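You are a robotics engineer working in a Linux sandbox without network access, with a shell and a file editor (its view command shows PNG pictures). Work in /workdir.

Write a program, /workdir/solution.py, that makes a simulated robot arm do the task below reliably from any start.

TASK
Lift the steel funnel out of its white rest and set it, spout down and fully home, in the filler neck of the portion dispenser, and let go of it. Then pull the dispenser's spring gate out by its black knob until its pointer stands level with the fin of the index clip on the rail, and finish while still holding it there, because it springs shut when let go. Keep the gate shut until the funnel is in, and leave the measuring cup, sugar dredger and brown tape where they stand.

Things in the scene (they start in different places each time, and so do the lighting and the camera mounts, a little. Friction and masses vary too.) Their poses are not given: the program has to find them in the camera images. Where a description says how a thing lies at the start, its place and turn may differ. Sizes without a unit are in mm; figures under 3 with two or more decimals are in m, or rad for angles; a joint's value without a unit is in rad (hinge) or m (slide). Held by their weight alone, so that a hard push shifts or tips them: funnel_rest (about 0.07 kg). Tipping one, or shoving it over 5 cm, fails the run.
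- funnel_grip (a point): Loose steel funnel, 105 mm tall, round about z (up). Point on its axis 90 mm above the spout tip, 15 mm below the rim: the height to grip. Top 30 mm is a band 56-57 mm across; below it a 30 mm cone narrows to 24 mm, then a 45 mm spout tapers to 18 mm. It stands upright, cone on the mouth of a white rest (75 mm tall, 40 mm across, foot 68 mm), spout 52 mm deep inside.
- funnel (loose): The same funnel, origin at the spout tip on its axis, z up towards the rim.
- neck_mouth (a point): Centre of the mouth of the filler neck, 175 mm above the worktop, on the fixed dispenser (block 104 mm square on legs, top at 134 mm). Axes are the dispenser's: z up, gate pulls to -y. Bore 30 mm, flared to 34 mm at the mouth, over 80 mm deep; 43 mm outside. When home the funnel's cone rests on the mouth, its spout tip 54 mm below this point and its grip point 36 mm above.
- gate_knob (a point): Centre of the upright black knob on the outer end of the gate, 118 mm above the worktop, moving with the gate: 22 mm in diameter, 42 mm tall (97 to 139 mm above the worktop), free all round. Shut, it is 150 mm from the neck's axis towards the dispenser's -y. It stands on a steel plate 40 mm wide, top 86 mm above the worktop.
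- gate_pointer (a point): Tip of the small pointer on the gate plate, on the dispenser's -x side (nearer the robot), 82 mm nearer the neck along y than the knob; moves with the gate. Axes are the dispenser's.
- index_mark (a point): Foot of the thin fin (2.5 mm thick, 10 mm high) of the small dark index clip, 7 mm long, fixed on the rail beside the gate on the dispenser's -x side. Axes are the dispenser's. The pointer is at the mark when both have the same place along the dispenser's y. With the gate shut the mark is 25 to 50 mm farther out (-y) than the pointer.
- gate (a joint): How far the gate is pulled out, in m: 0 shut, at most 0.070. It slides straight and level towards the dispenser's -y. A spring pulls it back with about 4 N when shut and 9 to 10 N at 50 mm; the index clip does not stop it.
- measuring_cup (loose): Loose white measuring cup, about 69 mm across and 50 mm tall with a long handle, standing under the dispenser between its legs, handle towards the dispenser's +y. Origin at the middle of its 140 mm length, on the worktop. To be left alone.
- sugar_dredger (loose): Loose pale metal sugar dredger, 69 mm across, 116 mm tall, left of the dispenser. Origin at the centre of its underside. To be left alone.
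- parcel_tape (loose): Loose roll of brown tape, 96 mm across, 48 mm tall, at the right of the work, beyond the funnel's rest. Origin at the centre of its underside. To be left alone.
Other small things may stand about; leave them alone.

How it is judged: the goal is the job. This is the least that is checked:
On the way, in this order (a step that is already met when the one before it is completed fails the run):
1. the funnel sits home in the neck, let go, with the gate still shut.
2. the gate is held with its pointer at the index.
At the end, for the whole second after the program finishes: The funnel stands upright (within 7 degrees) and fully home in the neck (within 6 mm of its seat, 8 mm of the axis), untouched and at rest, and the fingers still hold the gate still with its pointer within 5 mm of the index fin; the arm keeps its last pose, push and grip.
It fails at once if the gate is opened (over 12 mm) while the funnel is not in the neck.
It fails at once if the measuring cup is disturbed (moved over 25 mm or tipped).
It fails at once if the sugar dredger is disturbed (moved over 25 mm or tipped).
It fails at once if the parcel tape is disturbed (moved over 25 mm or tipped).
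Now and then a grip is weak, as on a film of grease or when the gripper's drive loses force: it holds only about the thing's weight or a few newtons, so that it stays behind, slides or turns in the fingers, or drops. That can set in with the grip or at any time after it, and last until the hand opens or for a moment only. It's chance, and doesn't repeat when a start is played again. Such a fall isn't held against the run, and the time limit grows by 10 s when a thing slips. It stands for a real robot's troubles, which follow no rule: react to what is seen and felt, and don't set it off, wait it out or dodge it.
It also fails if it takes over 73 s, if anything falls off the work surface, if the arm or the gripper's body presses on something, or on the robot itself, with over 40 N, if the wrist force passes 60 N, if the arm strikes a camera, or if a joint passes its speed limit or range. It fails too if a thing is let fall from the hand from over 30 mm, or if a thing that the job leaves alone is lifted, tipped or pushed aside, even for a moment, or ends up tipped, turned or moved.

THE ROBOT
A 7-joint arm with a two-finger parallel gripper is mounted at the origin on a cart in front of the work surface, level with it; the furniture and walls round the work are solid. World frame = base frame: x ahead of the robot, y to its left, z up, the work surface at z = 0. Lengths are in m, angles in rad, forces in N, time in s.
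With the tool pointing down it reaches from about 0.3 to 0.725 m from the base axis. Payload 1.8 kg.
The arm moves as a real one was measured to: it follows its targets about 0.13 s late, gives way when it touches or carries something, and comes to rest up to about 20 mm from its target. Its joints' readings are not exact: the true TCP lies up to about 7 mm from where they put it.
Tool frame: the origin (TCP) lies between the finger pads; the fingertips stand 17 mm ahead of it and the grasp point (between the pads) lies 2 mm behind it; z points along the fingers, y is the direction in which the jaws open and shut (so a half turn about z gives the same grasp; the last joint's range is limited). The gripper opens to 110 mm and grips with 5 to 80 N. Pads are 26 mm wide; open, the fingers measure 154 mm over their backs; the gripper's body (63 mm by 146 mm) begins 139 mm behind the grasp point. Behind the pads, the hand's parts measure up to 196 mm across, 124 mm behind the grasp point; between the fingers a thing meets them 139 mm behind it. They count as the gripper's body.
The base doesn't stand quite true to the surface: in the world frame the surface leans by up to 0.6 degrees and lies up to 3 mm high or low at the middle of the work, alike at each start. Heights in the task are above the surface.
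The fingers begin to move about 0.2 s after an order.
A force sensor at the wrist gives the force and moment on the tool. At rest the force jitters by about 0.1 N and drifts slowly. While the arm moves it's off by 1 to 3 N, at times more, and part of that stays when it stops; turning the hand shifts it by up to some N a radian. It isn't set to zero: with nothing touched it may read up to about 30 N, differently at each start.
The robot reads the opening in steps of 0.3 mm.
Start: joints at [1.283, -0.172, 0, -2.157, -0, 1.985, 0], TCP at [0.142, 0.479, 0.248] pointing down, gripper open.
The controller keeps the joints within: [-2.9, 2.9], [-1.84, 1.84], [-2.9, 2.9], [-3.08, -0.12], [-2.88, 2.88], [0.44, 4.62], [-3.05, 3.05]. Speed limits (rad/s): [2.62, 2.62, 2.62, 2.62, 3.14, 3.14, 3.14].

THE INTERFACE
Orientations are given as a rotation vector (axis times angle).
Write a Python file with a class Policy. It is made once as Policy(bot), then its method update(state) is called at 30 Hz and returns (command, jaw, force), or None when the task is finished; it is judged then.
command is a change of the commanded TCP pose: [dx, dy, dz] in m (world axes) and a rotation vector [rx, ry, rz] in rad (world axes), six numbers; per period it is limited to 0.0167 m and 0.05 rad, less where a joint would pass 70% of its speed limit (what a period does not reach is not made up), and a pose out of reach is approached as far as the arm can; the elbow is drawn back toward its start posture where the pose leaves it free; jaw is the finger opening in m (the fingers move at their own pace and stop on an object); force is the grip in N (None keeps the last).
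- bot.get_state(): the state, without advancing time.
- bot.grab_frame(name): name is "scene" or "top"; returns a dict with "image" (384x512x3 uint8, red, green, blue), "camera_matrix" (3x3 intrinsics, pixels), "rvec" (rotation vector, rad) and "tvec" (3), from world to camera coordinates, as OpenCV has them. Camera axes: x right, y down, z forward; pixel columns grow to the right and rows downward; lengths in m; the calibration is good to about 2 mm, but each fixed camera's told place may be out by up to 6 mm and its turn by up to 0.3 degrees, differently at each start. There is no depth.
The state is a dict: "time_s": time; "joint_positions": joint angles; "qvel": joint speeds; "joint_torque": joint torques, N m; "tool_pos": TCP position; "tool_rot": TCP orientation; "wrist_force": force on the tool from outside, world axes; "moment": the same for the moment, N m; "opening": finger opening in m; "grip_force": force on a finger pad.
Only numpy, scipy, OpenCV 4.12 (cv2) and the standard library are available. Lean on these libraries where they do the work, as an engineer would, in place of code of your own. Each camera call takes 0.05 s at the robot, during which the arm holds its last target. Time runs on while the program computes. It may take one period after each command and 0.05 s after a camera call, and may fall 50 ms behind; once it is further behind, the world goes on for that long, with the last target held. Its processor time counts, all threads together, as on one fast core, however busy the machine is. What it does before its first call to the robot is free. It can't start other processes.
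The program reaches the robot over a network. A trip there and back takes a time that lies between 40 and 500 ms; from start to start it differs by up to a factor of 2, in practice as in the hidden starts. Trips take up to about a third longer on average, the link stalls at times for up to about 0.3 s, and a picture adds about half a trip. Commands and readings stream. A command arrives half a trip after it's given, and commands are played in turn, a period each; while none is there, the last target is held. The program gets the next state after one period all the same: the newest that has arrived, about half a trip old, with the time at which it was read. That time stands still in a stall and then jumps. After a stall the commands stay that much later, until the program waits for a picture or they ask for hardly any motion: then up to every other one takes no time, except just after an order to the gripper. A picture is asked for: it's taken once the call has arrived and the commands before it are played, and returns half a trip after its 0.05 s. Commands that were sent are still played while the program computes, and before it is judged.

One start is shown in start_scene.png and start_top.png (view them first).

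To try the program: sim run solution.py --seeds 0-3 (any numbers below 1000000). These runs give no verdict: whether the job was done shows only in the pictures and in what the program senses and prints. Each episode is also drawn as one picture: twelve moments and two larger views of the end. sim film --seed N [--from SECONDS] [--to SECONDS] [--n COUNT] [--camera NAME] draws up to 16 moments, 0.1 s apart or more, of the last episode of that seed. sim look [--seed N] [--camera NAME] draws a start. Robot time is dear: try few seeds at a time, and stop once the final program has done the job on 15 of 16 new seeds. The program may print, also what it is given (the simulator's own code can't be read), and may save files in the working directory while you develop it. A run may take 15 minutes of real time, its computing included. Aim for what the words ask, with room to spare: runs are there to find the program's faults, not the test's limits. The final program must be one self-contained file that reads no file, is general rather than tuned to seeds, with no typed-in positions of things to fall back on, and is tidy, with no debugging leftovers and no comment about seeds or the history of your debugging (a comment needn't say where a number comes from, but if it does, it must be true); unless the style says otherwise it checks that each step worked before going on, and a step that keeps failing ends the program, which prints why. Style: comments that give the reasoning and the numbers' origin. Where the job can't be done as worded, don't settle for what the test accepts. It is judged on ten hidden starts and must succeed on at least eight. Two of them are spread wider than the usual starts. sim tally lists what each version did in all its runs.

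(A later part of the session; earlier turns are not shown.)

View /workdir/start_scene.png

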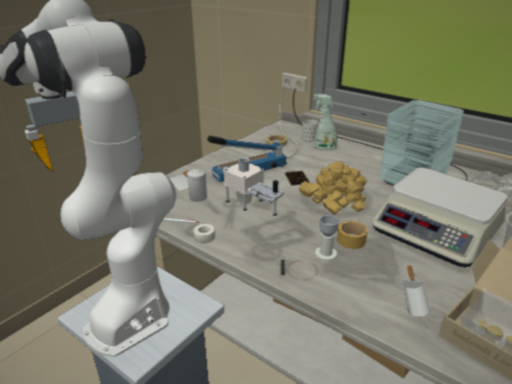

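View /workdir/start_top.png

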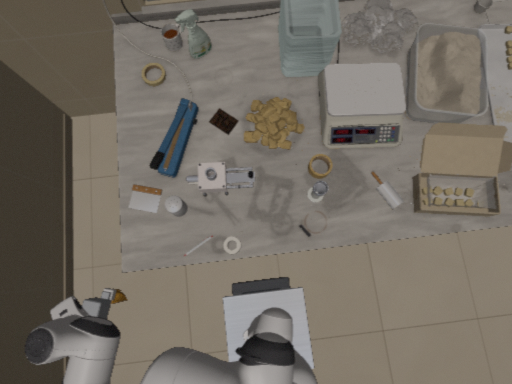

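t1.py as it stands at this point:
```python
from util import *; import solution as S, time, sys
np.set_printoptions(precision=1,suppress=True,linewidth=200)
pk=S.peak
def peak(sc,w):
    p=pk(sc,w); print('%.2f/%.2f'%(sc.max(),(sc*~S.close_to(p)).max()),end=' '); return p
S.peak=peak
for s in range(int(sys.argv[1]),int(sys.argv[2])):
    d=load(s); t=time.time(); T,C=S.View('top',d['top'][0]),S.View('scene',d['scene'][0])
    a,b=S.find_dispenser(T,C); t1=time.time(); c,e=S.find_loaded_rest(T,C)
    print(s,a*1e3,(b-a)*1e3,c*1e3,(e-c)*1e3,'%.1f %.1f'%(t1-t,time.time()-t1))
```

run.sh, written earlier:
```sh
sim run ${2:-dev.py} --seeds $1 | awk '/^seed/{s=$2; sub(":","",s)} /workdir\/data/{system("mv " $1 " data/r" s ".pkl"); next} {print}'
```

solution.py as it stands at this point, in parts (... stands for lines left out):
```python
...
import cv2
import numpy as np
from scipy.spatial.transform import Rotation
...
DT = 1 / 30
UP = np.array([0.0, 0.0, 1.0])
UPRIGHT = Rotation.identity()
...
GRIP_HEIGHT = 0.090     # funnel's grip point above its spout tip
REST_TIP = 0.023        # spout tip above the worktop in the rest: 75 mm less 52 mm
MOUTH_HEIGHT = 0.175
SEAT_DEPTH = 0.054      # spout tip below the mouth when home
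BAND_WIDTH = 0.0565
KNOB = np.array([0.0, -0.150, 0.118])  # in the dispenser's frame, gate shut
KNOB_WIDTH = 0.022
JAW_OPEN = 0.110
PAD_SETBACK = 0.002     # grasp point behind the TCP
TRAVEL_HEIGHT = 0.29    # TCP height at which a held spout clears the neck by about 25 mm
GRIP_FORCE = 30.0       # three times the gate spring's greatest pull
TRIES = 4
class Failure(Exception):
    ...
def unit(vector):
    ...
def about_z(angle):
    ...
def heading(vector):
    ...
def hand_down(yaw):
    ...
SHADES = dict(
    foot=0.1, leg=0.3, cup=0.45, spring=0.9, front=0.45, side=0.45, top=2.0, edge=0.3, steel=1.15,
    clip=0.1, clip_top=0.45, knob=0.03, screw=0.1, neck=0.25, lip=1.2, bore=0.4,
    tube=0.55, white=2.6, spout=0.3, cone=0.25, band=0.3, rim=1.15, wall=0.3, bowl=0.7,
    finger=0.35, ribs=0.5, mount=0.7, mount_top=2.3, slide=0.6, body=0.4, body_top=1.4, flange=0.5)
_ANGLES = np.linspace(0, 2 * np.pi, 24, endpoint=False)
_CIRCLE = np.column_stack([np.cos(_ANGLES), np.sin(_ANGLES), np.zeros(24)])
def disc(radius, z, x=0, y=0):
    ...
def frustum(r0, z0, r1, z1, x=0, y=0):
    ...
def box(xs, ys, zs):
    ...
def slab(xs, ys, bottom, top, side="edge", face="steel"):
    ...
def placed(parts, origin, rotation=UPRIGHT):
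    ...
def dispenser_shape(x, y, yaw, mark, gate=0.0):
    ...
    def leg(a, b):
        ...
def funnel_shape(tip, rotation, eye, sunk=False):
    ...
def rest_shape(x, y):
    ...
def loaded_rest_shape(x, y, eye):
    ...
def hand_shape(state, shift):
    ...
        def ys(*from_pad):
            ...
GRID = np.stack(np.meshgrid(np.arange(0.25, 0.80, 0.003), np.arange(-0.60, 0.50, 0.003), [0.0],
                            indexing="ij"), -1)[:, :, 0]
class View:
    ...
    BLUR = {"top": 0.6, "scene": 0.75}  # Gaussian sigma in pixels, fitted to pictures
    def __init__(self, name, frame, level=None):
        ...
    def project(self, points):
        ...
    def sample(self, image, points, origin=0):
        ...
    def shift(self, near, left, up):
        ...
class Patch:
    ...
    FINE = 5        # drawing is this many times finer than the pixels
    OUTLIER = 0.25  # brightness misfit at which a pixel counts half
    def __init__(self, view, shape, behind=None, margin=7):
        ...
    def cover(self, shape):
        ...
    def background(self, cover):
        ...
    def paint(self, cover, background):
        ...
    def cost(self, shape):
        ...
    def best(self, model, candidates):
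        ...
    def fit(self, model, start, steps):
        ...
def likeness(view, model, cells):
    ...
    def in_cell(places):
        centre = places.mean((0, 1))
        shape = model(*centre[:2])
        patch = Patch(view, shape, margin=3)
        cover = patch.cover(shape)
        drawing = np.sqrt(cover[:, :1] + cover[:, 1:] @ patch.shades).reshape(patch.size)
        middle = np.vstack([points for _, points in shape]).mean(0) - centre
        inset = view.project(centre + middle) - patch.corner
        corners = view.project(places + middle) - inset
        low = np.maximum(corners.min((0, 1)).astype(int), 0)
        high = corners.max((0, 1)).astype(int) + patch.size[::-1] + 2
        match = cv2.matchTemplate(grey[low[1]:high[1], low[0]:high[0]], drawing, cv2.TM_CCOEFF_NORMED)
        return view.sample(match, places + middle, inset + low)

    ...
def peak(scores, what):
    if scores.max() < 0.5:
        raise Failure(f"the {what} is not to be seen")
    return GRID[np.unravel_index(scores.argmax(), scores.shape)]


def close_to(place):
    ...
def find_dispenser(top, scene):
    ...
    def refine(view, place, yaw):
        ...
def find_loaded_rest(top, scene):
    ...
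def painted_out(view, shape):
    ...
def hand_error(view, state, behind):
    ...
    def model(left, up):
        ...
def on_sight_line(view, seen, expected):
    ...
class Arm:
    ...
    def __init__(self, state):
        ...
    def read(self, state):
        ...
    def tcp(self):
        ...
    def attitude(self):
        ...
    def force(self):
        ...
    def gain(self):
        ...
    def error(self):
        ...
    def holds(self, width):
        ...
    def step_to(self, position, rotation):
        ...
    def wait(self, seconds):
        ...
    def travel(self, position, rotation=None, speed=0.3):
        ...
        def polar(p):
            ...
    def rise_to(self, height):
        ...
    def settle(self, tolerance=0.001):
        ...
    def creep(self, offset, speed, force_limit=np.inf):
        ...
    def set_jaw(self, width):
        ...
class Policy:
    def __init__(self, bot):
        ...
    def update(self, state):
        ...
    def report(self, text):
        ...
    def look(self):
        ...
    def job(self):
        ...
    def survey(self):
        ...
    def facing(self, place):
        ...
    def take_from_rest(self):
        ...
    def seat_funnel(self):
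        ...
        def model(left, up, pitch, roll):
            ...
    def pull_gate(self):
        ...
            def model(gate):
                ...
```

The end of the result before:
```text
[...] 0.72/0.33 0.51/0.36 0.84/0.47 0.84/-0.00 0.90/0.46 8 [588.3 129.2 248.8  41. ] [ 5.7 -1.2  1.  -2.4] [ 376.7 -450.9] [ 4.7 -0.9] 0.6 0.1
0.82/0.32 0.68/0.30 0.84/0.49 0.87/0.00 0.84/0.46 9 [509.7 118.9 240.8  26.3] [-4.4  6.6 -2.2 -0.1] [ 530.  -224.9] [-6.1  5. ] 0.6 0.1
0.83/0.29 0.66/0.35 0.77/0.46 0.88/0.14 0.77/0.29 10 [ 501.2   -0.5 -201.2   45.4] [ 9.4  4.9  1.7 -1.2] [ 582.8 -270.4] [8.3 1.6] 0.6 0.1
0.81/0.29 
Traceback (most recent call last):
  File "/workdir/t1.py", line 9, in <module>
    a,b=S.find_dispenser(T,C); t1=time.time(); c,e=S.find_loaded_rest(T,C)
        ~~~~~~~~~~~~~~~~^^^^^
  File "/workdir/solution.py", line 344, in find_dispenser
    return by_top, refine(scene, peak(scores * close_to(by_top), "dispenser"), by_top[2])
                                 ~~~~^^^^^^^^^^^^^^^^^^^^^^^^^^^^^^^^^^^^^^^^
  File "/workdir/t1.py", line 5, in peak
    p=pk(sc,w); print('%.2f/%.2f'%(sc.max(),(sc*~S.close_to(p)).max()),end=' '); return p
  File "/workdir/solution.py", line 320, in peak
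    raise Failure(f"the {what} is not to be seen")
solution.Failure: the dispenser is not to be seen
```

```bash
cd /workdir; python3 - <<'E'
s=open('solution.py').read()
s=s.replace("""        middle = np.vstack([points""","""        # Only the thing and a narrow border count, since anything may stand beside it.
        mask = cv2.dilate(np.uint8(cover[:, 0] < 0.5).reshape(patch.size), np.ones((5, 5)))
        middle = np.vstack([points""")
s=s.replace("""drawing, cv2.TM_CCOEFF_NORMED)
        return view.sample(match,""","""drawing, cv2.TM_CCOEFF_NORMED, mask=mask)
        return view.sample(np.nan_to_num(match, posinf=0, neginf=0),""")
open('solution.py','w').write(s)
E
OMP_NUM_THREADS=1 python3 t1.py 0 12
```

```text
0.87/0.39 0.86/0.38 0.89/0.52 0.89/0.00 0.89/0.38 0 [ 515.4   88.9 -293.    26.4] [-0.2  0.6 -1.8 -2.7] [ 446.1 -323.1] [-3.9 -2.1] 0.8 0.2
0.85/0.41 0.75/0.28 0.88/0.56 0.88/0.00 0.93/0.55 1 [641.2  70.1 361.4  39.6] [ 8.  -4.8 -2.2 -0.4] [ 488.  -219.3] [ 5.6 -7. ] 0.8 0.2
0.87/0.41 0.84/0.35 0.84/0.51 0.84/0.00 0.89/0.40 2 [ 506.   101.2 -238.4   31.9] [-6.3  5.4 -4.  -2.1] [ 524.2 -221.9] [-8.   5.2] 0.9 0.2
0.86/0.43 0.92/0.44 0.88/0.56 0.88/0.00 0.91/0.54 3 [538.8  35.1 107.9  39.5] [-2.8  5.   0.5 -1.9] [ 514.9 -217.6] [-2.   6.4] 0.8 0.2
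0.81/0.41 0.80/0.31 0.92/0.50 0.92/-0.00 0.93/0.43 4 [ 682.7  121.6 -251.5   39.2] [-2.5 -2.7  6.9 -1.3] [ 574.5 -269.1] [-0.2 -4.5] 0.8 0.2
0.92/0.40 0.93/0.46 0.91/0.52 0.92/0.17 0.91/0.46 5 [ 530.4  229.4 -104.    39. ] [-6.   0.9  4.6 -0.7] [ 475.9 -287.5] [-2.4  0.4] 0.8 0.2
0.77/0.40 0.83/0.29 0.86/0.57 0.90/0.13 0.86/0.39 6 [638.9  -3.6 -31.5  35. ] [11.5 14.2 -5.3 -0.6] [ 516.6 -306.7] [ 7.8 10.8] 0.8 0.2
0.80/0.40 0.84/0.44 0.88/0.53 0.88/-0.00 0.93/0.00 7 [ 633.6   84.7 -141.3   27.6] [ 0.1 -2.5 -7.9 -0.7] [ 381.6 -362.9] [-4.7 -1.2] 0.8 0.2
0.81/0.42 0.68/0.33 0.87/0.55 0.87/-0.00 0.93/0.48 8 [588.3 129.2 248.8  41. ] [ 5.7 -1.2  1.5 -2.4] [ 376.7 -450.9] [ 4.7 -0.9] 0.8 0.2
0.86/0.47 0.85/0.29 0.89/0.54 0.89/0.00 0.89/0.47 9 [509.7 118.9 240.8  26.3] [-4.4  6.6 -2.2 -0.1] [ 530.  -224.9] [-6.1  5. ] 0.8 0.2
0.86/0.41 0.84/0.38 0.85/0.56 0.91/0.16 0.85/0.33 10 [ 501.2   -0.5 -201.2   45.4] [ 9.4  4.9  1.7 -1.2] [ 582.8 -270.4] [8.3 1.6] 0.8 0.2
0.84/0.38 0.75/0.31 0.83/0.55 0.83/-0.00 0.86/0.37 11 [ 599.4   51.2 -283.3   27. ] [-3.8 -3.2  1.  -2.1] [ 413.5 -308.9] [-2.6 -1.4] 0.8 0.2
```

```bash
cd /workdir; sed -i 's/if scores.max() < 0.5:/if scores.max() < 0.45:/' solution.py; bash run.sh 0-2
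cat > plog.py <<'E'
import pickle,sys,numpy as np
np.set_printoptions(precision=1,suppress=True,linewidth=200)
log,sh,v=pickle.load(open(f'data/r{sys.argv[1]}.pkl','rb'))
for st,p,c in log[::int(sys.argv[4])]:
    if float(sys.argv[2])<=st['time_s']<=float(sys.argv[3]): print('%.2f'%st['time_s'],st['tool_pos']*1e3,(st['tool_pos']-p)*1e3,st['wrist_force']-log[0][0]['wrist_force'],round(st['opening']*1e3,1),round(st['grip_force'],1))
E
python3 plog.py 0 6 40 5
```

```text
seed 0: ran (43.35 s, 1.58 s of it while the program computed)
  peaks (forces smoothed over 0.04 s; joint_speed as a share of its limit): {'wrist_N': 13.63, 'joint_speed': 0.26}
  printed:
      0.0 s  [0.1583, 0.2167] disp [ 0.5154  0.0889 -0.2928  0.0264] [-0.0003  0.0006 -0.0014 -0.0021] rest [ 0.4461 -0.3231] [-0.0039 -0.0021]
      7.3 s  hand [ 1.3581 -2.8618 -1.6868] top_error [ 3.3891 -1.6471 -0.2217]
     11.6 s  opening 0.05346 [-3.0471  0.     87.6199]
     16.6 s  hand [ 3.9993 -4.6163  2.2457] free [  0.8186  -2.0023  -6.6348 -14.7173] fixed [ 0.375  -2.1616] mouth-exp [-1.4235  2.5682  0.2296] open 0.05346
     24.1 s  hit True tip-mouth [ -1.1268  -3.4132 -52.5967]
     30.6 s  hand [ 2.0128 -2.6629  1.3959] knob-exp [ 1.9114 -1.4497 -1.3689]
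     38.3 s  gate 3.7 arm 25.5 24.9 mark 25.3 hand [ 1.8457 -2.5146  1.0548] open 0.019116
     41.8 s  gate 25.2 arm 47.9 47.3 mark 25.3 hand [ 1.616  -2.2574  0.7975] open 0.019116
seed 1: ran (39.63 s, 1.49 s of it while the program computed)
  peaks (forces smoothed over 0.04 s; joint_speed as a share of its limit): {'wrist_N': 8.95, 'joint_speed': 0.24}
  printed:
      0.0 s  [0.1583, 0.2167] disp [0.6413 0.0701 0.3612 0.0396] [ 0.008  -0.0048 -0.0021 -0.0004] rest [ 0.4881 -0.2193] [ 0.0056 -0.0071]
      7.0 s  hand [ 0.7974 -1.4436 -1.028 ] top_error [-4.1306  5.9963 -1.5226]
     11.2 s  opening 0.054432 [-2.4364  0.     86.8563]
     16.0 s  hand [ 2.3558 -3.2243 -0.9448] free [  0.7535  -0.966  -18.3237 -16.2474] fixed [ 0.1932 -1.15  ] mouth-exp [-0.3691  2.7285  1.7888] open 0.054432
     23.3 s  hit True tip-mouth [ -0.8478  -1.0029 -53.4127]
     27.4 s  hand [ 1.6351 -2.8113 -1.2629] knob-exp [ 1.1157  0.353  -1.1027]
     35.2 s  gate 36.4 arm 37.5 38.2 mark 39.4 hand [ 1.3029 -2.3953 -1.703 ] open 0.019116
     38.1 s  gate 40.1 arm 41.1 41.8 mark 39.4 hand [ 1.231  -2.2775 -1.83  ] open 0.018792
seed 2: ran (46.08 s, 1.82 s of it while the program computed)
  peaks (forces smoothed over 0.04 s; joint_speed as a share of its limit): {'wrist_N': 15.27, 'joint_speed': 0.25}
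  printed:
      0.0 s  [0.2333, 0.19169999999999998] disp [ 0.506   0.1012 -0.2387  0.032 ] [-0.0062  0.0054 -0.0037 -0.0022] rest [ 0.5243 -0.2219] [-0.0081  0.0052]
      7.2 s  hand [-2.1035  3.9256 -1.8968] top_error [ 3.8465 -2.3868 -0.3487]
     11.1 s  opening 0.054432 [-1.3224  0.     87.6714]
     16.1 s  hand [-1.9551  2.2129  1.101 ] free [ 0.9962 -2.3186 22.0893 -3.7808] fixed [ 0.9011 -1.8842] mouth-exp [0.063  0.0484 0.5036] open 0.054432
     23.9 s  hit True tip-mouth [ -1.3041  -1.7323 -53.4494]
     29.8 s  hand [-2.8846  3.7852  0.3525] knob-exp [ 0.4965 -0.7601 -1.2525]
     38.1 s  gate 14.8 arm 30.5 30.6 mark 30.9 hand [-3.0635  4.1755  0.0605] open 0.018792
     41.5 s  gate 29.3 arm 46.6 46.7 mark 30.9 hand [-3.0188  4.1924  0.1235] open 0.018792
     44.5 s  gate 45.2 arm 48.6 48.8 mark 30.9 hand [-3.0139  4.1947  0.0541] open 0.018792
seed 0 drawn, picture: /workdir/pics/film_16_0.png
seed 1 drawn, picture: /workdir/pics/film_16_1.png
seed 2 drawn, picture: /workdir/pics/film_16_2.png
3 run
6.11 [ 449.4 -328.3  166.6] [ 3.3 -5.2 -1.4] [ 1.2 -0.6  0. ] 110.2 0.0
6.28 [ 451.7 -329.9  164.7] [ 5.6 -6.8 -3.3] [ 0.7 -0.8 -0.2] 110.2 0.0
6.45 [ 451.6 -328.9  164.7] [ 5.5 -5.8 -3.3] [ 0.9 -0.5 -0. ] 110.2 0.0
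6.59 [ 451.1 -328.   164.7] [ 5.  -4.9 -3.3] [ 0.8 -0.7 -0.2] 110.2 0.0
6.78 [ 450.4 -327.   164.2] [ 4.2 -3.9 -3.8] [ 0.7 -0.6 -0.2] 110.2 0.0
6.92 [ 450.1 -326.5  163.9] [ 4.  -3.4 -4.1] [ 0.7 -0.4  0.1] 110.2 0.0
7.35 [ 450.1 -325.7  164.5] [ 5.7 -3.4 -1.1] [ 1.2 -0.6  0.2] 110.2 0.0
7.52 [ 450.1 -325.7  165.2] [ 7.4 -4.2  6. ] [ 1.1 -0.7  0. ] 110.2 0.0
7.68 [ 449.5 -325.2  164.5] [ 6.8 -3.7 15.2] [ 0.7 -0.7  0.4] 110.2 0.0
7.83 [ 445.8 -322.7  160. ] [ 3.1 -1.3 20.8] [ 1.1 -0.3  0.4] 110.2 0.0
8.01 [ 442.  -320.   150.9] [-0.7  1.5 21.7] [ 0.7 -1.1 -0.2] 110.2 0.0
8.18 [ 439.6 -318.1  141. ] [-3.1  3.4 21.7] [ 0.7 -0.2  0. ] 110.2 0.0
8.35 [ 438.3 -316.9  132.8] [-4.4  4.6 21.5] [ 0.3 -1.3  0.5] 110.2 0.0
8.52 [ 437.9 -316.6  124.9] [-4.8  4.9 13.7] [0.5 0.  0.1] 110.2 0.0
8.68 [ 438.2 -317.1  118.3] [-4.5  4.4  7. ] [ 1.  -0.9 -0.6] 110.2 0.0
8.85 [ 438.7 -317.5  116.2] [-4.  4.  5.] [ 0.9 -0.5 -0.4] 110.2 0.0
9.02 [ 438.9 -317.5  116.1] [-3.8  3.9  4.9] [ 0.9 -0.6  0.1] 110.2 0.0
9.18 [ 439.1 -317.5  116.1] [-3.6  4.   4.9] [ 0.8 -0.7  0.1] 110.2 0.0
9.34 [ 439.4 -317.6  115.7] [-3.3  3.9  4.5] [ 1.1 -0.5  0.2] 110.2 0.0
9.45 [ 439.7 -317.7  114.8] [-3.1  3.7  3.6] [ 0.9 -0.6  0.3] 110.2 0.0
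9.68 [ 440.4 -318.3  112.1] [-2.4  3.2  0.9] [ 1.1 -0.8  0.1] 110.2 0.0
9.84 [ 441.2 -318.9  111.1] [-1.5  2.6 -0.1] [ 1.  -0.6  0.2] 110.2 0.0
10.02 [ 442.5 -319.7  110.8] [-0.3  1.7 -0.4] [ 0.6 -0.5 -0.2] 110.2 0.0
10.17 [ 443.5 -320.4  110.7] [ 0.8  1.1 -0.5] [ 0.8 -0.3  0. ] 110.2 0.0
10.32 [ 444.3 -320.9  110.7] [ 1.6  0.5 -0.6] [ 1.1 -0.7  0.1] 110.2 0.0
10.51 [ 444.9 -321.2  110.7] [ 2.2  0.3 -0.5] [ 1.  -0.6  0.1] 110.2 0.0
10.68 [ 445.1 -321.2  110.8] [ 2.3  0.3 -0.4] [ 0.9 -0.6  0.2] 110.2 0.0
10.83 [ 445.1 -321.1  110.8] [ 2.4  0.4 -0.4] [ 0.9 -0.7  0. ] 110.2 0.0
11.02 [ 445.2 -321.   110.8] [ 2.4  0.5 -0.5] [ 1.  -0.6  0.1] 110.2 0.0
11.18 [ 445.1 -321.1  110.7] [ 2.4  0.4 -0.5] [ 0.8 -0.5 -0.1] 110.2 0.0
11.35 [ 445.1 -321.1  110.7] [ 2.3  0.4 -0.5] [ 0.8 -0.6 -0.1] 81.0 0.0
11.51 [ 445.3 -321.5  110.9] [ 2.6 -0.  -0.3] [ 0.9 -0.7 -0.3] 53.5 30.0
11.68 [ 445.3 -321.5  110.8] [ 2.5 -0.  -8.4] [ 0.9 -0.9 -0.1] 53.5 30.0
11.85 [ 445.4 -321.6  111. ] [  2.6  -0.1 -18.3] [ 0.5 -0.5 -0.8] 53.5 30.0
12.02 [ 446.2 -322.4  113. ] [  3.5  -0.9 -26.2] [ 0.8 -0.8 -1.8] 53.5 30.0
12.17 [ 447.7 -324.1  118.2] [  5.   -2.6 -31. ] [ 1.  -0.8 -1.9] 53.5 30.0
12.35 [ 448.6 -325.3  127.6] [  5.8  -3.8 -31.7] [ 1.4 -0.1 -1.6] 53.5 30.0
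12.52 [ 448.1 -325.3  138.1] [  5.4  -3.8 -31.2] [ 0.9  0.2 -1.3] 53.5 30.0
12.68 [ 446.7 -324.3  148.3] [  3.9  -2.8 -23. ] [ 0.7 -0.9 -1.4] 53.5 30.0
12.85 [ 444.9 -322.9  158.7] [  2.2  -1.4 -13.1] [ 0.5 -0.6 -0.6] 53.5 30.0
13.02 [ 444.2 -322.4  163.6] [  1.4  -0.9 -26.5] [ 1.2 -1.  -0.9] 53.5 30.0
13.18 [ 443.5 -322.   164.1] [  0.8  -0.5 -62.4] [ 1.  -0.5 -1.8] 53.5 30.0
13.34 [ 442.  -320.6  174.9] [ -0.7   0.8 -89.9] [ 1.5 -0.8 -2.9] 53.5 30.0
13.52 [ 442.5 -320.5  211.5] [ -0.2   1.  -76.3] [ 0.1  0.9 -1.9] 53.5 30.0
13.68 [ 442.7 -320.4  253.5] [ -2.6  -3.  -36.5] [ 1.6 -0.4  0.5] 53.5 30.0
13.85 [ 442.4 -320.2  283.7] [-17.6 -27.4  -6.1] [ 0.1 -0.7  1.3] 53.5 30.0
14.02 [ 444.9 -316.   287.7] [-37.9 -68.8  -1.8] [-0.5 -1.9 -0.7] 53.5 30.0
14.18 [ 457.8 -294.8  287.4] [ -48.2 -110.3   -1.8] [-0.8 -1.7 -0.6] 53.5 30.0
14.35 [ 483.2 -249.3  286.5] [ -39.4 -137.4   -2.4] [ 1.  -1.9 -1.1] 53.5 30.0
14.52 [ 510.4 -183.4  284.5] [ -18.4 -144.1   -4. ] [2.1 0.2 0.1] 53.5 30.0
14.68 [ 529.6 -108.1  282.3] [   3.6 -131.7   -5.9] [ 1.7 -0.7 -0.4] 53.5 30.0
14.85 [536.2 -34.6 281.1] [  16.7 -102.9   -6.9] [ 0.4  0.6 -2.4] 53.5 30.0
15.01 [532.2  24.7 281.5] [ 17.5 -65.8  -6.4] [ 0.2 -0.5 -2.1] 53.5 30.0
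15.18 [523.2  70.6 282.3] [  9.  -21.9  -5.5] [ 0.6  2.4 -1.2] 53.5 30.0
15.33 [517.5  89.  282.7] [ 3.3 -3.5 -5.2] [-0.2  1.3 -1.9] 53.5 30.0
15.50 [515.9  91.1 282.4] [ 1.7 -1.4 -5.4] [ 0.8 -0.1 -0.9] 53.5 30.0
15.68 [516.3  87.2 282.3] [ 2.  -5.3 -5.5] [ 1.3 -0.5 -1.3] 53.5 30.0
15.82 [516.5  86.  282.8] [ 2.3 -6.5 -5.1] [ 0.9 -0.3 -1.3] 53.5 30.0
16.02 [516.3  87.7 284.6] [ 2.  -4.9 -3.3] [ 0.6 -0.5 -1.2] 53.5 30.0
16.18 [515.4  89.8 286.6] [ 1.1 -2.7 -1.3] [ 0.7 -0.6 -1. ] 53.5 30.0
16.34 [514.3  91.5 288.2] [ 0.1 -1.2  0.8] [ 0.8 -0.6 -1. ] 53.5 30.0
17.02 [512.4  92.8 288.9] [-0.7 -2.  12. ] [ 0.8 -0.4 -1.1] 53.5 30.0
17.20 [510.3  93.2 286.2] [-2.5 -1.9 11.1] [ 1.  -0.8 -0.9] 53.5 30.0
17.35 [508.   94.6 279.7] [-4.9 -0.5  4.6] [ 0.6 -0.4 -1.9] 53.5 30.0
17.52 [506.4  95.3 276.1] [-6.4  0.2  1. ] [ 0.6 -0.2 -1.7] 53.5 30.0
17.70 [507.2  95.4 276.2] [-5.7  0.3  1.2] [ 0.2 -0.4 -1.2] 53.5 30.0
17.83 [508.5  95.6 276.6] [-4.4  0.5  1.6] [ 0.7 -0.1 -1. ] 53.5 30.0
18.02 [510.1  96.  276.8] [-2.8  0.9  1.7] [ 0.4 -0.2 -1.2] 53.5 30.0
18.20 [511.   96.4 276.6] [-1.9  1.3  1.5] [ 0.6 -0.5 -1.4] 53.5 30.0
18.36 [511.3  96.7 276.4] [-1.5  1.6  1.3] [ 0.7 -0.4 -0.8] 53.5 30.0
18.53 [511.4  97.  276.2] [-1.5  1.9  1.1] [ 0.7 -0.5 -0.9] 53.5 30.0
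18.70 [511.3  97.1 276.1] [-1.5  2.   1. ] [ 0.8 -0.4 -1.1] 53.5 30.0
18.85 [511.3  97.2 276.1] [-1.6  2.2  1. ] [ 0.7 -0.3 -1.1] 53.5 30.0
19.02 [511.2  97.4 276.1] [-1.6  2.3  1. ] [ 0.7 -0.6 -1.1] 53.5 30.0
19.19 [511.2  97.6 276.1] [-1.6  2.5  1.1] [ 0.6 -0.4 -1. ] 53.5 30.0
19.36 [511.2  97.7 276.2] [-1.7  2.6  1.1] [ 0.6 -0.4 -1.3] 53.5 30.0
19.52 [511.1  97.9 276.2] [-1.7  2.8  5.3] [ 0.8 -0.5 -1.1] 53.5 30.0
19.69 [511.1  97.5 276.1] [-1.8  2.4  9.3] [ 0.7 -0.4 -1. ] 53.5 30.0
19.83 [511.   96.7 274.7] [-1.9  1.6 12.1] [ 0.4 -0.5 -1.2] 53.5 30.0
20.03 [510.7  95.5 270.3] [-2.2  0.4 11.9] [ 0.6 -0.4 -1.2] 53.5 30.0
20.20 [510.9  94.8 265.9] [-2.  -0.2 11.6] [ 0.6 -0.6 -0.7] 53.5 30.0
20.37 [511.5  94.5 261.5] [-1.3 -0.5 11.5] [ 0.5 -0.8 -0.8] 53.5 30.0
20.53 [512.3  94.5 257.3] [-0.6 -0.6 11.4] [ 0.7 -0.5 -0.9] 53.5 30.0
20.70 [512.9  94.7 253.1] [ 0.1 -0.4 11.4] [ 1.  -0.3 -1.5] 53.5 30.0
20.86 [513.3  94.8 249.2] [ 0.5 -0.3 11.6] [ 0.8 -0.6 -0.9] 53.5 30.0
21.02 [513.5  95.  245. ] [ 0.7 -0.1 11.6] [ 0.5 -0.2 -1. ] 53.5 30.0
21.20 [513.5  95.1 240.7] [ 0.6  0.  11.5] [ 0.9 -0.4 -0.5] 53.5 30.0
21.35 [513.3  95.2 237. ] [ 0.5  0.1 11.9] [ 0.7 -0.3 -0.7] 53.5 30.0
21.53 [513.1  95.2 232.5] [ 0.2  0.1 11.6] [ 0.2  0.  -0.9] 53.5 30.0
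21.69 [512.9  95.1 228.5] [0.  0.1 8.5] [ 0.4 -0.2 -0.8] 53.5 30.0
21.87 [512.7  95.1 224.2] [-0.1  0.   4.6] [ 0.9 -0.3 -0.6] 53.5 30.0
22.02 [512.4  95.  221.9] [-0.4 -0.1  4.2] [ 0.6 -0.2 -1.1] 53.5 30.0
22.15 [512.4  95.1 221.7] [-0.4 -0.   6. ] [ 0.6 -0.2 -1.2] 53.5 30.0
22.37 [512.7  95.1 220.9] [-0.1 -0.   7.2] [ 0.7  0.2 -0.9] 53.5 30.0
22.52 [512.6  95.1 219.5] [-0.2 -0.   7.7] [ 0.7 -0.1 -1. ] 53.5 30.0
22.70 [512.7  95.  217.7] [-0.1 -0.   7.9] [ 0.7 -0.2 -0.9] 53.5 30.0
22.87 [512.5  94.5 215.8] [-0.4 -0.6  8. ] [ 0.9 -0.2 -0.7] 53.5 30.0
23.01 [512.3  93.8 214.5] [-0.5 -1.3  8.7] [-0.  -0.7 -0.3] 53.5 30.0
23.18 [512.1  93.  212.9] [-0.8 -2.1  9.1] [-0.2 -1.1 -0.3] 53.5 30.0
23.37 [511.9  92.1 211.3] [-1.  -3.   9.5] [ 0.  -1.3  0.7] 53.5 30.0
23.53 [511.7  91.9 210.7] [-1.1 -3.2 10.9] [-0.7 -1.6  2.1] 53.5 30.0
23.70 [511.8  92.  210.6] [-1.1 -3.1 11.2] [-1.3 -2.1  3.6] 53.5 30.0
23.85 [511.8  92.  210.5] [-1.1 -3.1 11.1] [-1.6 -2.4  4.7] 53.5 30.0
24.02 [511.8  92.  210.5] [-1.  -3.1 11. ] [-2.  -2.5  5.1] 53.5 30.0
24.06 [511.8  92.  210.5] [-1. -3. 11.] [-1.9 -2.6  5. ] 53.5 30.0
24.79 [511.8  92.  210.5] [-1.1 -3.1 11. ] [-1.9 -2.6  5.1] 53.5 30.0
24.98 [511.8  92.1 210.4] [-1. -3. 11.] [-0.8 -1.5  2.7] 55.1 3.2
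25.15 [514.5  95.1 206.5] [1.7 0.  7.1] [ 0.4 -0.6 -0. ] 88.1 0.0
25.32 [514.8  96.7 203.1] [1.9 1.6 3.1] [ 0.6 -0.4 -0.1] 90.1 0.0
25.48 [514.9  96.6 202.7] [  2.1   1.5 -14.4] [ 0.8 -0.2  0. ] 90.1 0.0
25.65 [515.4  96.5 203.2] [  2.6   1.4 -43.6] [ 0.2 -0.4 -0.9] 90.1 0.0
25.78 [518.6  97.2 210.7] [  5.7   2.1 -57.2] [ 0.6  0.3 -1.7] 90.1 0.0
25.98 [521.8  97.9 241.8] [  9.2   5.  -28.1] [0.2 0.2 1.5] 90.1 0.0
26.15 [522.3  97.8 258.3] [ 11.9  17.8 -10.8] [ 1.1 -0.9  0.1] 90.1 0.0
26.30 [521.4  97.6 264.7] [15.5 39.7 -3. ] [0.8 0.  0. ] 90.1 0.0
26.48 [521.6  94.3 265.8] [22.8 64.   0. ] [ 0.7 -0.   0.2] 90.1 0.0
26.64 [521.8  82.8 265.5] [32.2 80.9  1.7] [0.5 1.6 0.3] 90.1 0.0
26.82 [520.3  58.3 264.6] [40.3 81.2  2.5] [-1.  -0.4 -0.2] 90.1 0.0
26.92 [516.9  40.2 263.6] [45.  81.   2.8] [ 1.2  0.5 -0.6] 90.1 0.0
27.15 [503.6  -1.8 261.5] [36.1 47.9  1.4] [ 1.5 -2.6  0.1] 90.1 0.0
27.32 [493.3 -24.4 260.4] [26.1 26.1  5.3] [ 2.  -1.  -0.8] 90.1 0.0
27.47 [485.7 -37.7 259.6] [18.6 12.8 30.3] [ 0.8 -1.2  0.7] 90.1 0.0
27.64 [480.4 -45.2 258.8] [13.2  5.3 61.9] [ 0.6 -1.9  0.6] 90.1 0.0
27.81 [477.2 -45.7 252.9] [10.1  4.8 73.9] [ 1.8 -1.4  1.6] 78.4 0.0
27.98 [475.1 -45.  231.5] [ 7.9  5.4 53. ] [ 1.5 -2.1  0.3] 60.6 0.0
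28.14 [471.5 -44.6 200.3] [ 4.3  5.8 21.8] [ 2.1 -0.8 -1.9] 59.9 0.0
28.32 [468.8 -44.9 179.2] [1.6 5.6 0.8] [ 0.7 -1.3 -1.3] 59.9 0.0
28.42 [469.  -45.2 177.1] [ 1.8  5.2 -1.4] [ 1.  -1.7 -0.3] 59.9 0.0
28.42 [469.  -45.2 177.1] [ 1.8  5.2 -1.4] [ 1.  -1.7 -0.3] 59.9 0.0
28.82 [471.1 -48.4 177.1] [ 3.9  2.1 -1.4] [ 1.1 -2.  -0.2] 59.9 0.0
28.98 [471.2 -49.8 176.4] [ 4.1  0.7 -2. ] [ 1.3 -1.7 -0. ] 59.9 0.0
29.15 [471.2 -50.2 176.1] [ 4.   0.3 -2.3] [ 1.3 -1.8  0. ] 59.9 0.0
29.30 [471.3 -50.8 175.7] [ 4.1 -0.3 -2.8] [ 0.9 -1.7  0.2] 59.9 0.0
29.48 [471.  -51.8 174.9] [ 3.8 -1.3 -3.6] [ 1.3 -1.5 -0.2] 59.9 0.0
29.65 [470.7 -52.4 174.3] [ 3.5 -1.9 -4.1] [ 1.2 -1.6 -0.4] 59.9 0.0
29.81 [470.  -52.6 174.5] [ 2.8 -2.1 -3.9] [ 1.2 -1.2 -0. ] 59.9 0.0
29.97 [468.9 -52.6 175.6] [ 1.8 -2.1 -2.9] [ 1.4 -1.3 -0.1] 59.9 0.0
30.13 [467.9 -52.5 177. ] [ 0.6 -1.9 -1. ] [ 0.9 -1.7  0.2] 59.9 0.0
30.77 [465.8 -52.1 180.3] [-3.3 -0.2  8.3] [ 1.1 -1.6  0.1] 59.9 0.0
30.92 [465.3 -52.3 179.6] [-3.7 -0.3 17.4] [ 1.3 -1.8  0.2] 59.9 0.0
31.10 [464.6 -53.2 175.9] [-4.5 -1.3 23.4] [ 1.2 -2.   0.6] 59.9 0.0
31.27 [463.1 -53.5 169.5] [-6.  -1.6 26.9] [ 1.1 -1.  -0.6] 59.9 0.0
31.43 [462.7 -53.4 160.7] [-6.3 -1.5 27.9] [ 0.8 -2.4  0.7] 59.9 0.0
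31.59 [463.9 -53.5 151.1] [-5.1 -1.5 28.1] [ 0.8 -1.8  0.2] 59.9 0.0
31.76 [466.1 -53.7 140.8] [-3.  -1.8 23.7] [ 1.  -0.8  0.6] 59.9 0.0
31.82 [466.8 -53.9 137.2] [-2.2 -1.9 20.1] [ 1.9 -1.3  0.2] 59.9 0.0
32.10 [468.6 -54.2 123.7] [-0.5 -2.3  6.7] [ 1.1 -1.6 -0.5] 59.9 0.0
32.27 [468.6 -54.  123. ] [-0.5 -2.1  5.9] [ 1.  -1.7  0. ] 59.9 0.0
32.43 [468.6 -54.  123. ] [-0.4 -2.   5.9] [ 1.1 -1.7  0. ] 59.9 0.0
32.60 [468.7 -53.9 123. ] [-0.4 -2.   5.9] [ 1.  -1.8  0.2] 59.9 0.0
32.76 [469.2 -53.5 123.1] [ 0.2 -1.6  6. ] [ 1.1 -1.6  0.4] 59.9 0.0
32.92 [470.  -52.9 123.2] [ 0.9 -1.   6.1] [ 1.1 -1.7  0.1] 59.9 0.0
33.10 [470.4 -52.2 121.8] [ 1.3 -0.3  4.7] [ 1.1 -1.3  0.4] 59.9 0.0
33.26 [470.2 -51.8 119.7] [1.2 0.1 2.6] [ 1.7 -1.5 -0. ] 59.9 0.0
33.42 [469.9 -51.5 117.6] [0.8 0.4 0.5] [ 1.2 -1.7  0.2] 59.9 0.0
33.59 [469.5 -51.4 116.1] [ 0.4  0.5 -1. ] [ 1.3 -1.7 -0. ] 59.9 0.0
33.74 [469.1 -51.4 115.2] [ 0.   0.5 -1.8] [ 1.2 -1.8 -0.3] 59.9 0.0
33.93 [468.9 -51.5 115.1] [-0.1  0.5 -2. ] [ 1.1 -1.7  0. ] 59.9 0.0
34.10 [468.9 -51.5 115. ] [-0.2  0.4 -2. ] [ 1.2 -1.7  0. ] 59.9 0.0
34.27 [468.9 -51.5 115.1] [-0.2  0.4 -2. ] [ 1.2 -1.6  0.1] 59.9 0.0
34.39 [468.9 -51.5 115.1] [-0.2  0.4 -2. ] [ 1.1 -1.7  0.1] 59.9 0.0
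34.59 [468.9 -51.5 115.1] [-0.1  0.4 -2. ] [ 1.1 -1.7  0.1] 59.9 0.0
34.75 [469.  -51.2 115.1] [-0.1  0.7 -2. ] [ 1.5 -2.6  0. ] 19.1 29.9
34.92 [469.  -51.3 115.1] [ 1.1  4.5 -2. ] [ 1.6 -1.9 -0.5] 19.1 29.9
35.08 [469.  -51.3 115.1] [ 3.  10.9 -2. ] [ 1.5 -1.8 -0.5] 19.1 29.9
35.27 [469.  -51.4 115.1] [ 4.9 17.1 -2. ] [ 2.   1.2 -0.9] 19.1 29.9
35.42 [468.9 -52.  115.1] [ 6.7 22.9 -2. ] [1.  2.8 0.1] 19.1 29.9
35.60 [468.1 -55.2 115. ] [ 6.3 21.  -2.1] [-2.   4.4  4.7] 19.1 29.9
35.75 [466.9 -59.2 115. ] [ 5.2 17.  -2.1] [-2.   4.9  4.3] 19.1 29.9
35.92 [466.2 -61.5 115. ] [ 4.5 14.6 -2.1] [-2.   4.6  4. ] 19.1 29.9
36.08 [466.2 -61.5 115. ] [ 4.5 14.6 -2.1] [-1.9  4.6  4. ] 19.1 29.9
36.26 [466.3 -61.5 115. ] [ 4.5 14.6 -2.1] [-2.   4.6  3.8] 19.1 29.9
36.42 [466.  -62.3 115. ] [ 4.3 13.9 -2.1] [-2.   5.3  3.3] 19.1 29.9
36.59 [465.2 -65.2 115. ] [ 3.4 11.  -2.1] [-1.1  5.7  2.6] 19.1 29.9
36.77 [464.1 -68.9 115. ] [ 2.4  7.2 -2.1] [-0.7  5.6  1.9] 19.1 29.9
36.92 [463.3 -71.6 115. ] [ 1.5  4.5 -2.1] [0.2 5.9 1. ] 19.1 29.9
37.09 [462.7 -73.5 115. ] [ 1.   2.6 -2.1] [0.7 5.5 0.5] 19.1 29.9
37.27 [462.3 -74.8 115. ] [ 0.6  1.4 -2.1] [ 1.1  5.5 -0.1] 19.1 29.9
37.42 [462.1 -75.3 115. ] [ 0.4  0.8 -2.1] [ 1.5  5.5 -0.8] 19.1 29.9
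37.59 [462.  -75.7 115. ] [ 0.3  0.5 -2.1] [ 2.   5.3 -1.5] 19.1 29.9
37.77 [462.  -75.8 115. ] [ 0.3  0.4 -2. ] [ 2.   5.2 -2.2] 19.1 29.9
37.93 [462.  -75.8 115. ] [ 0.3  0.3 -2. ] [ 2.2  5.2 -2.5] 19.1 29.9
38.47 [462.  -75.8 115.1] [ 1.4  4.2 -2. ] [ 2.7  4.8 -3.2] 19.1 29.9
38.63 [462.  -75.9 115.1] [ 3.4 10.6 -2. ] [ 2.7  5.5 -3.5] 19.1 29.9
38.80 [461.2 -78.5 115.1] [ 4.6 14.4 -2. ] [ 3.5  6.  -3.6] 19.1 29.9
38.98 [459.7 -83.7 115.1] [ 4.2 13.1 -2. ] [ 3.4  6.3 -4.1] 19.1 29.9
39.15 [458.8 -86.9 115. ] [ 3.3  9.9 -2. ] [ 3.4  7.  -4.5] 19.1 29.9
39.31 [458.  -89.6 115. ] [ 2.5  7.2 -2. ] [ 3.5  6.5 -4.8] 19.1 29.9
39.48 [457.7 -90.6 115.1] [ 2.3  6.3 -2. ] [ 3.8  6.8 -4.8] 19.1 29.9
39.65 [457.7 -90.6 115. ] [ 2.3  6.3 -2. ] [ 3.8  6.7 -5. ] 19.1 29.9
39.82 [457.7 -90.7 115.1] [ 2.2  6.2 -2. ] [ 3.7  6.7 -5.1] 19.1 29.9
39.98 [457.4 -91.8 115.1] [ 1.9  5.  -2. ] [ 4.   7.1 -5.8] 19.1 29.9
```

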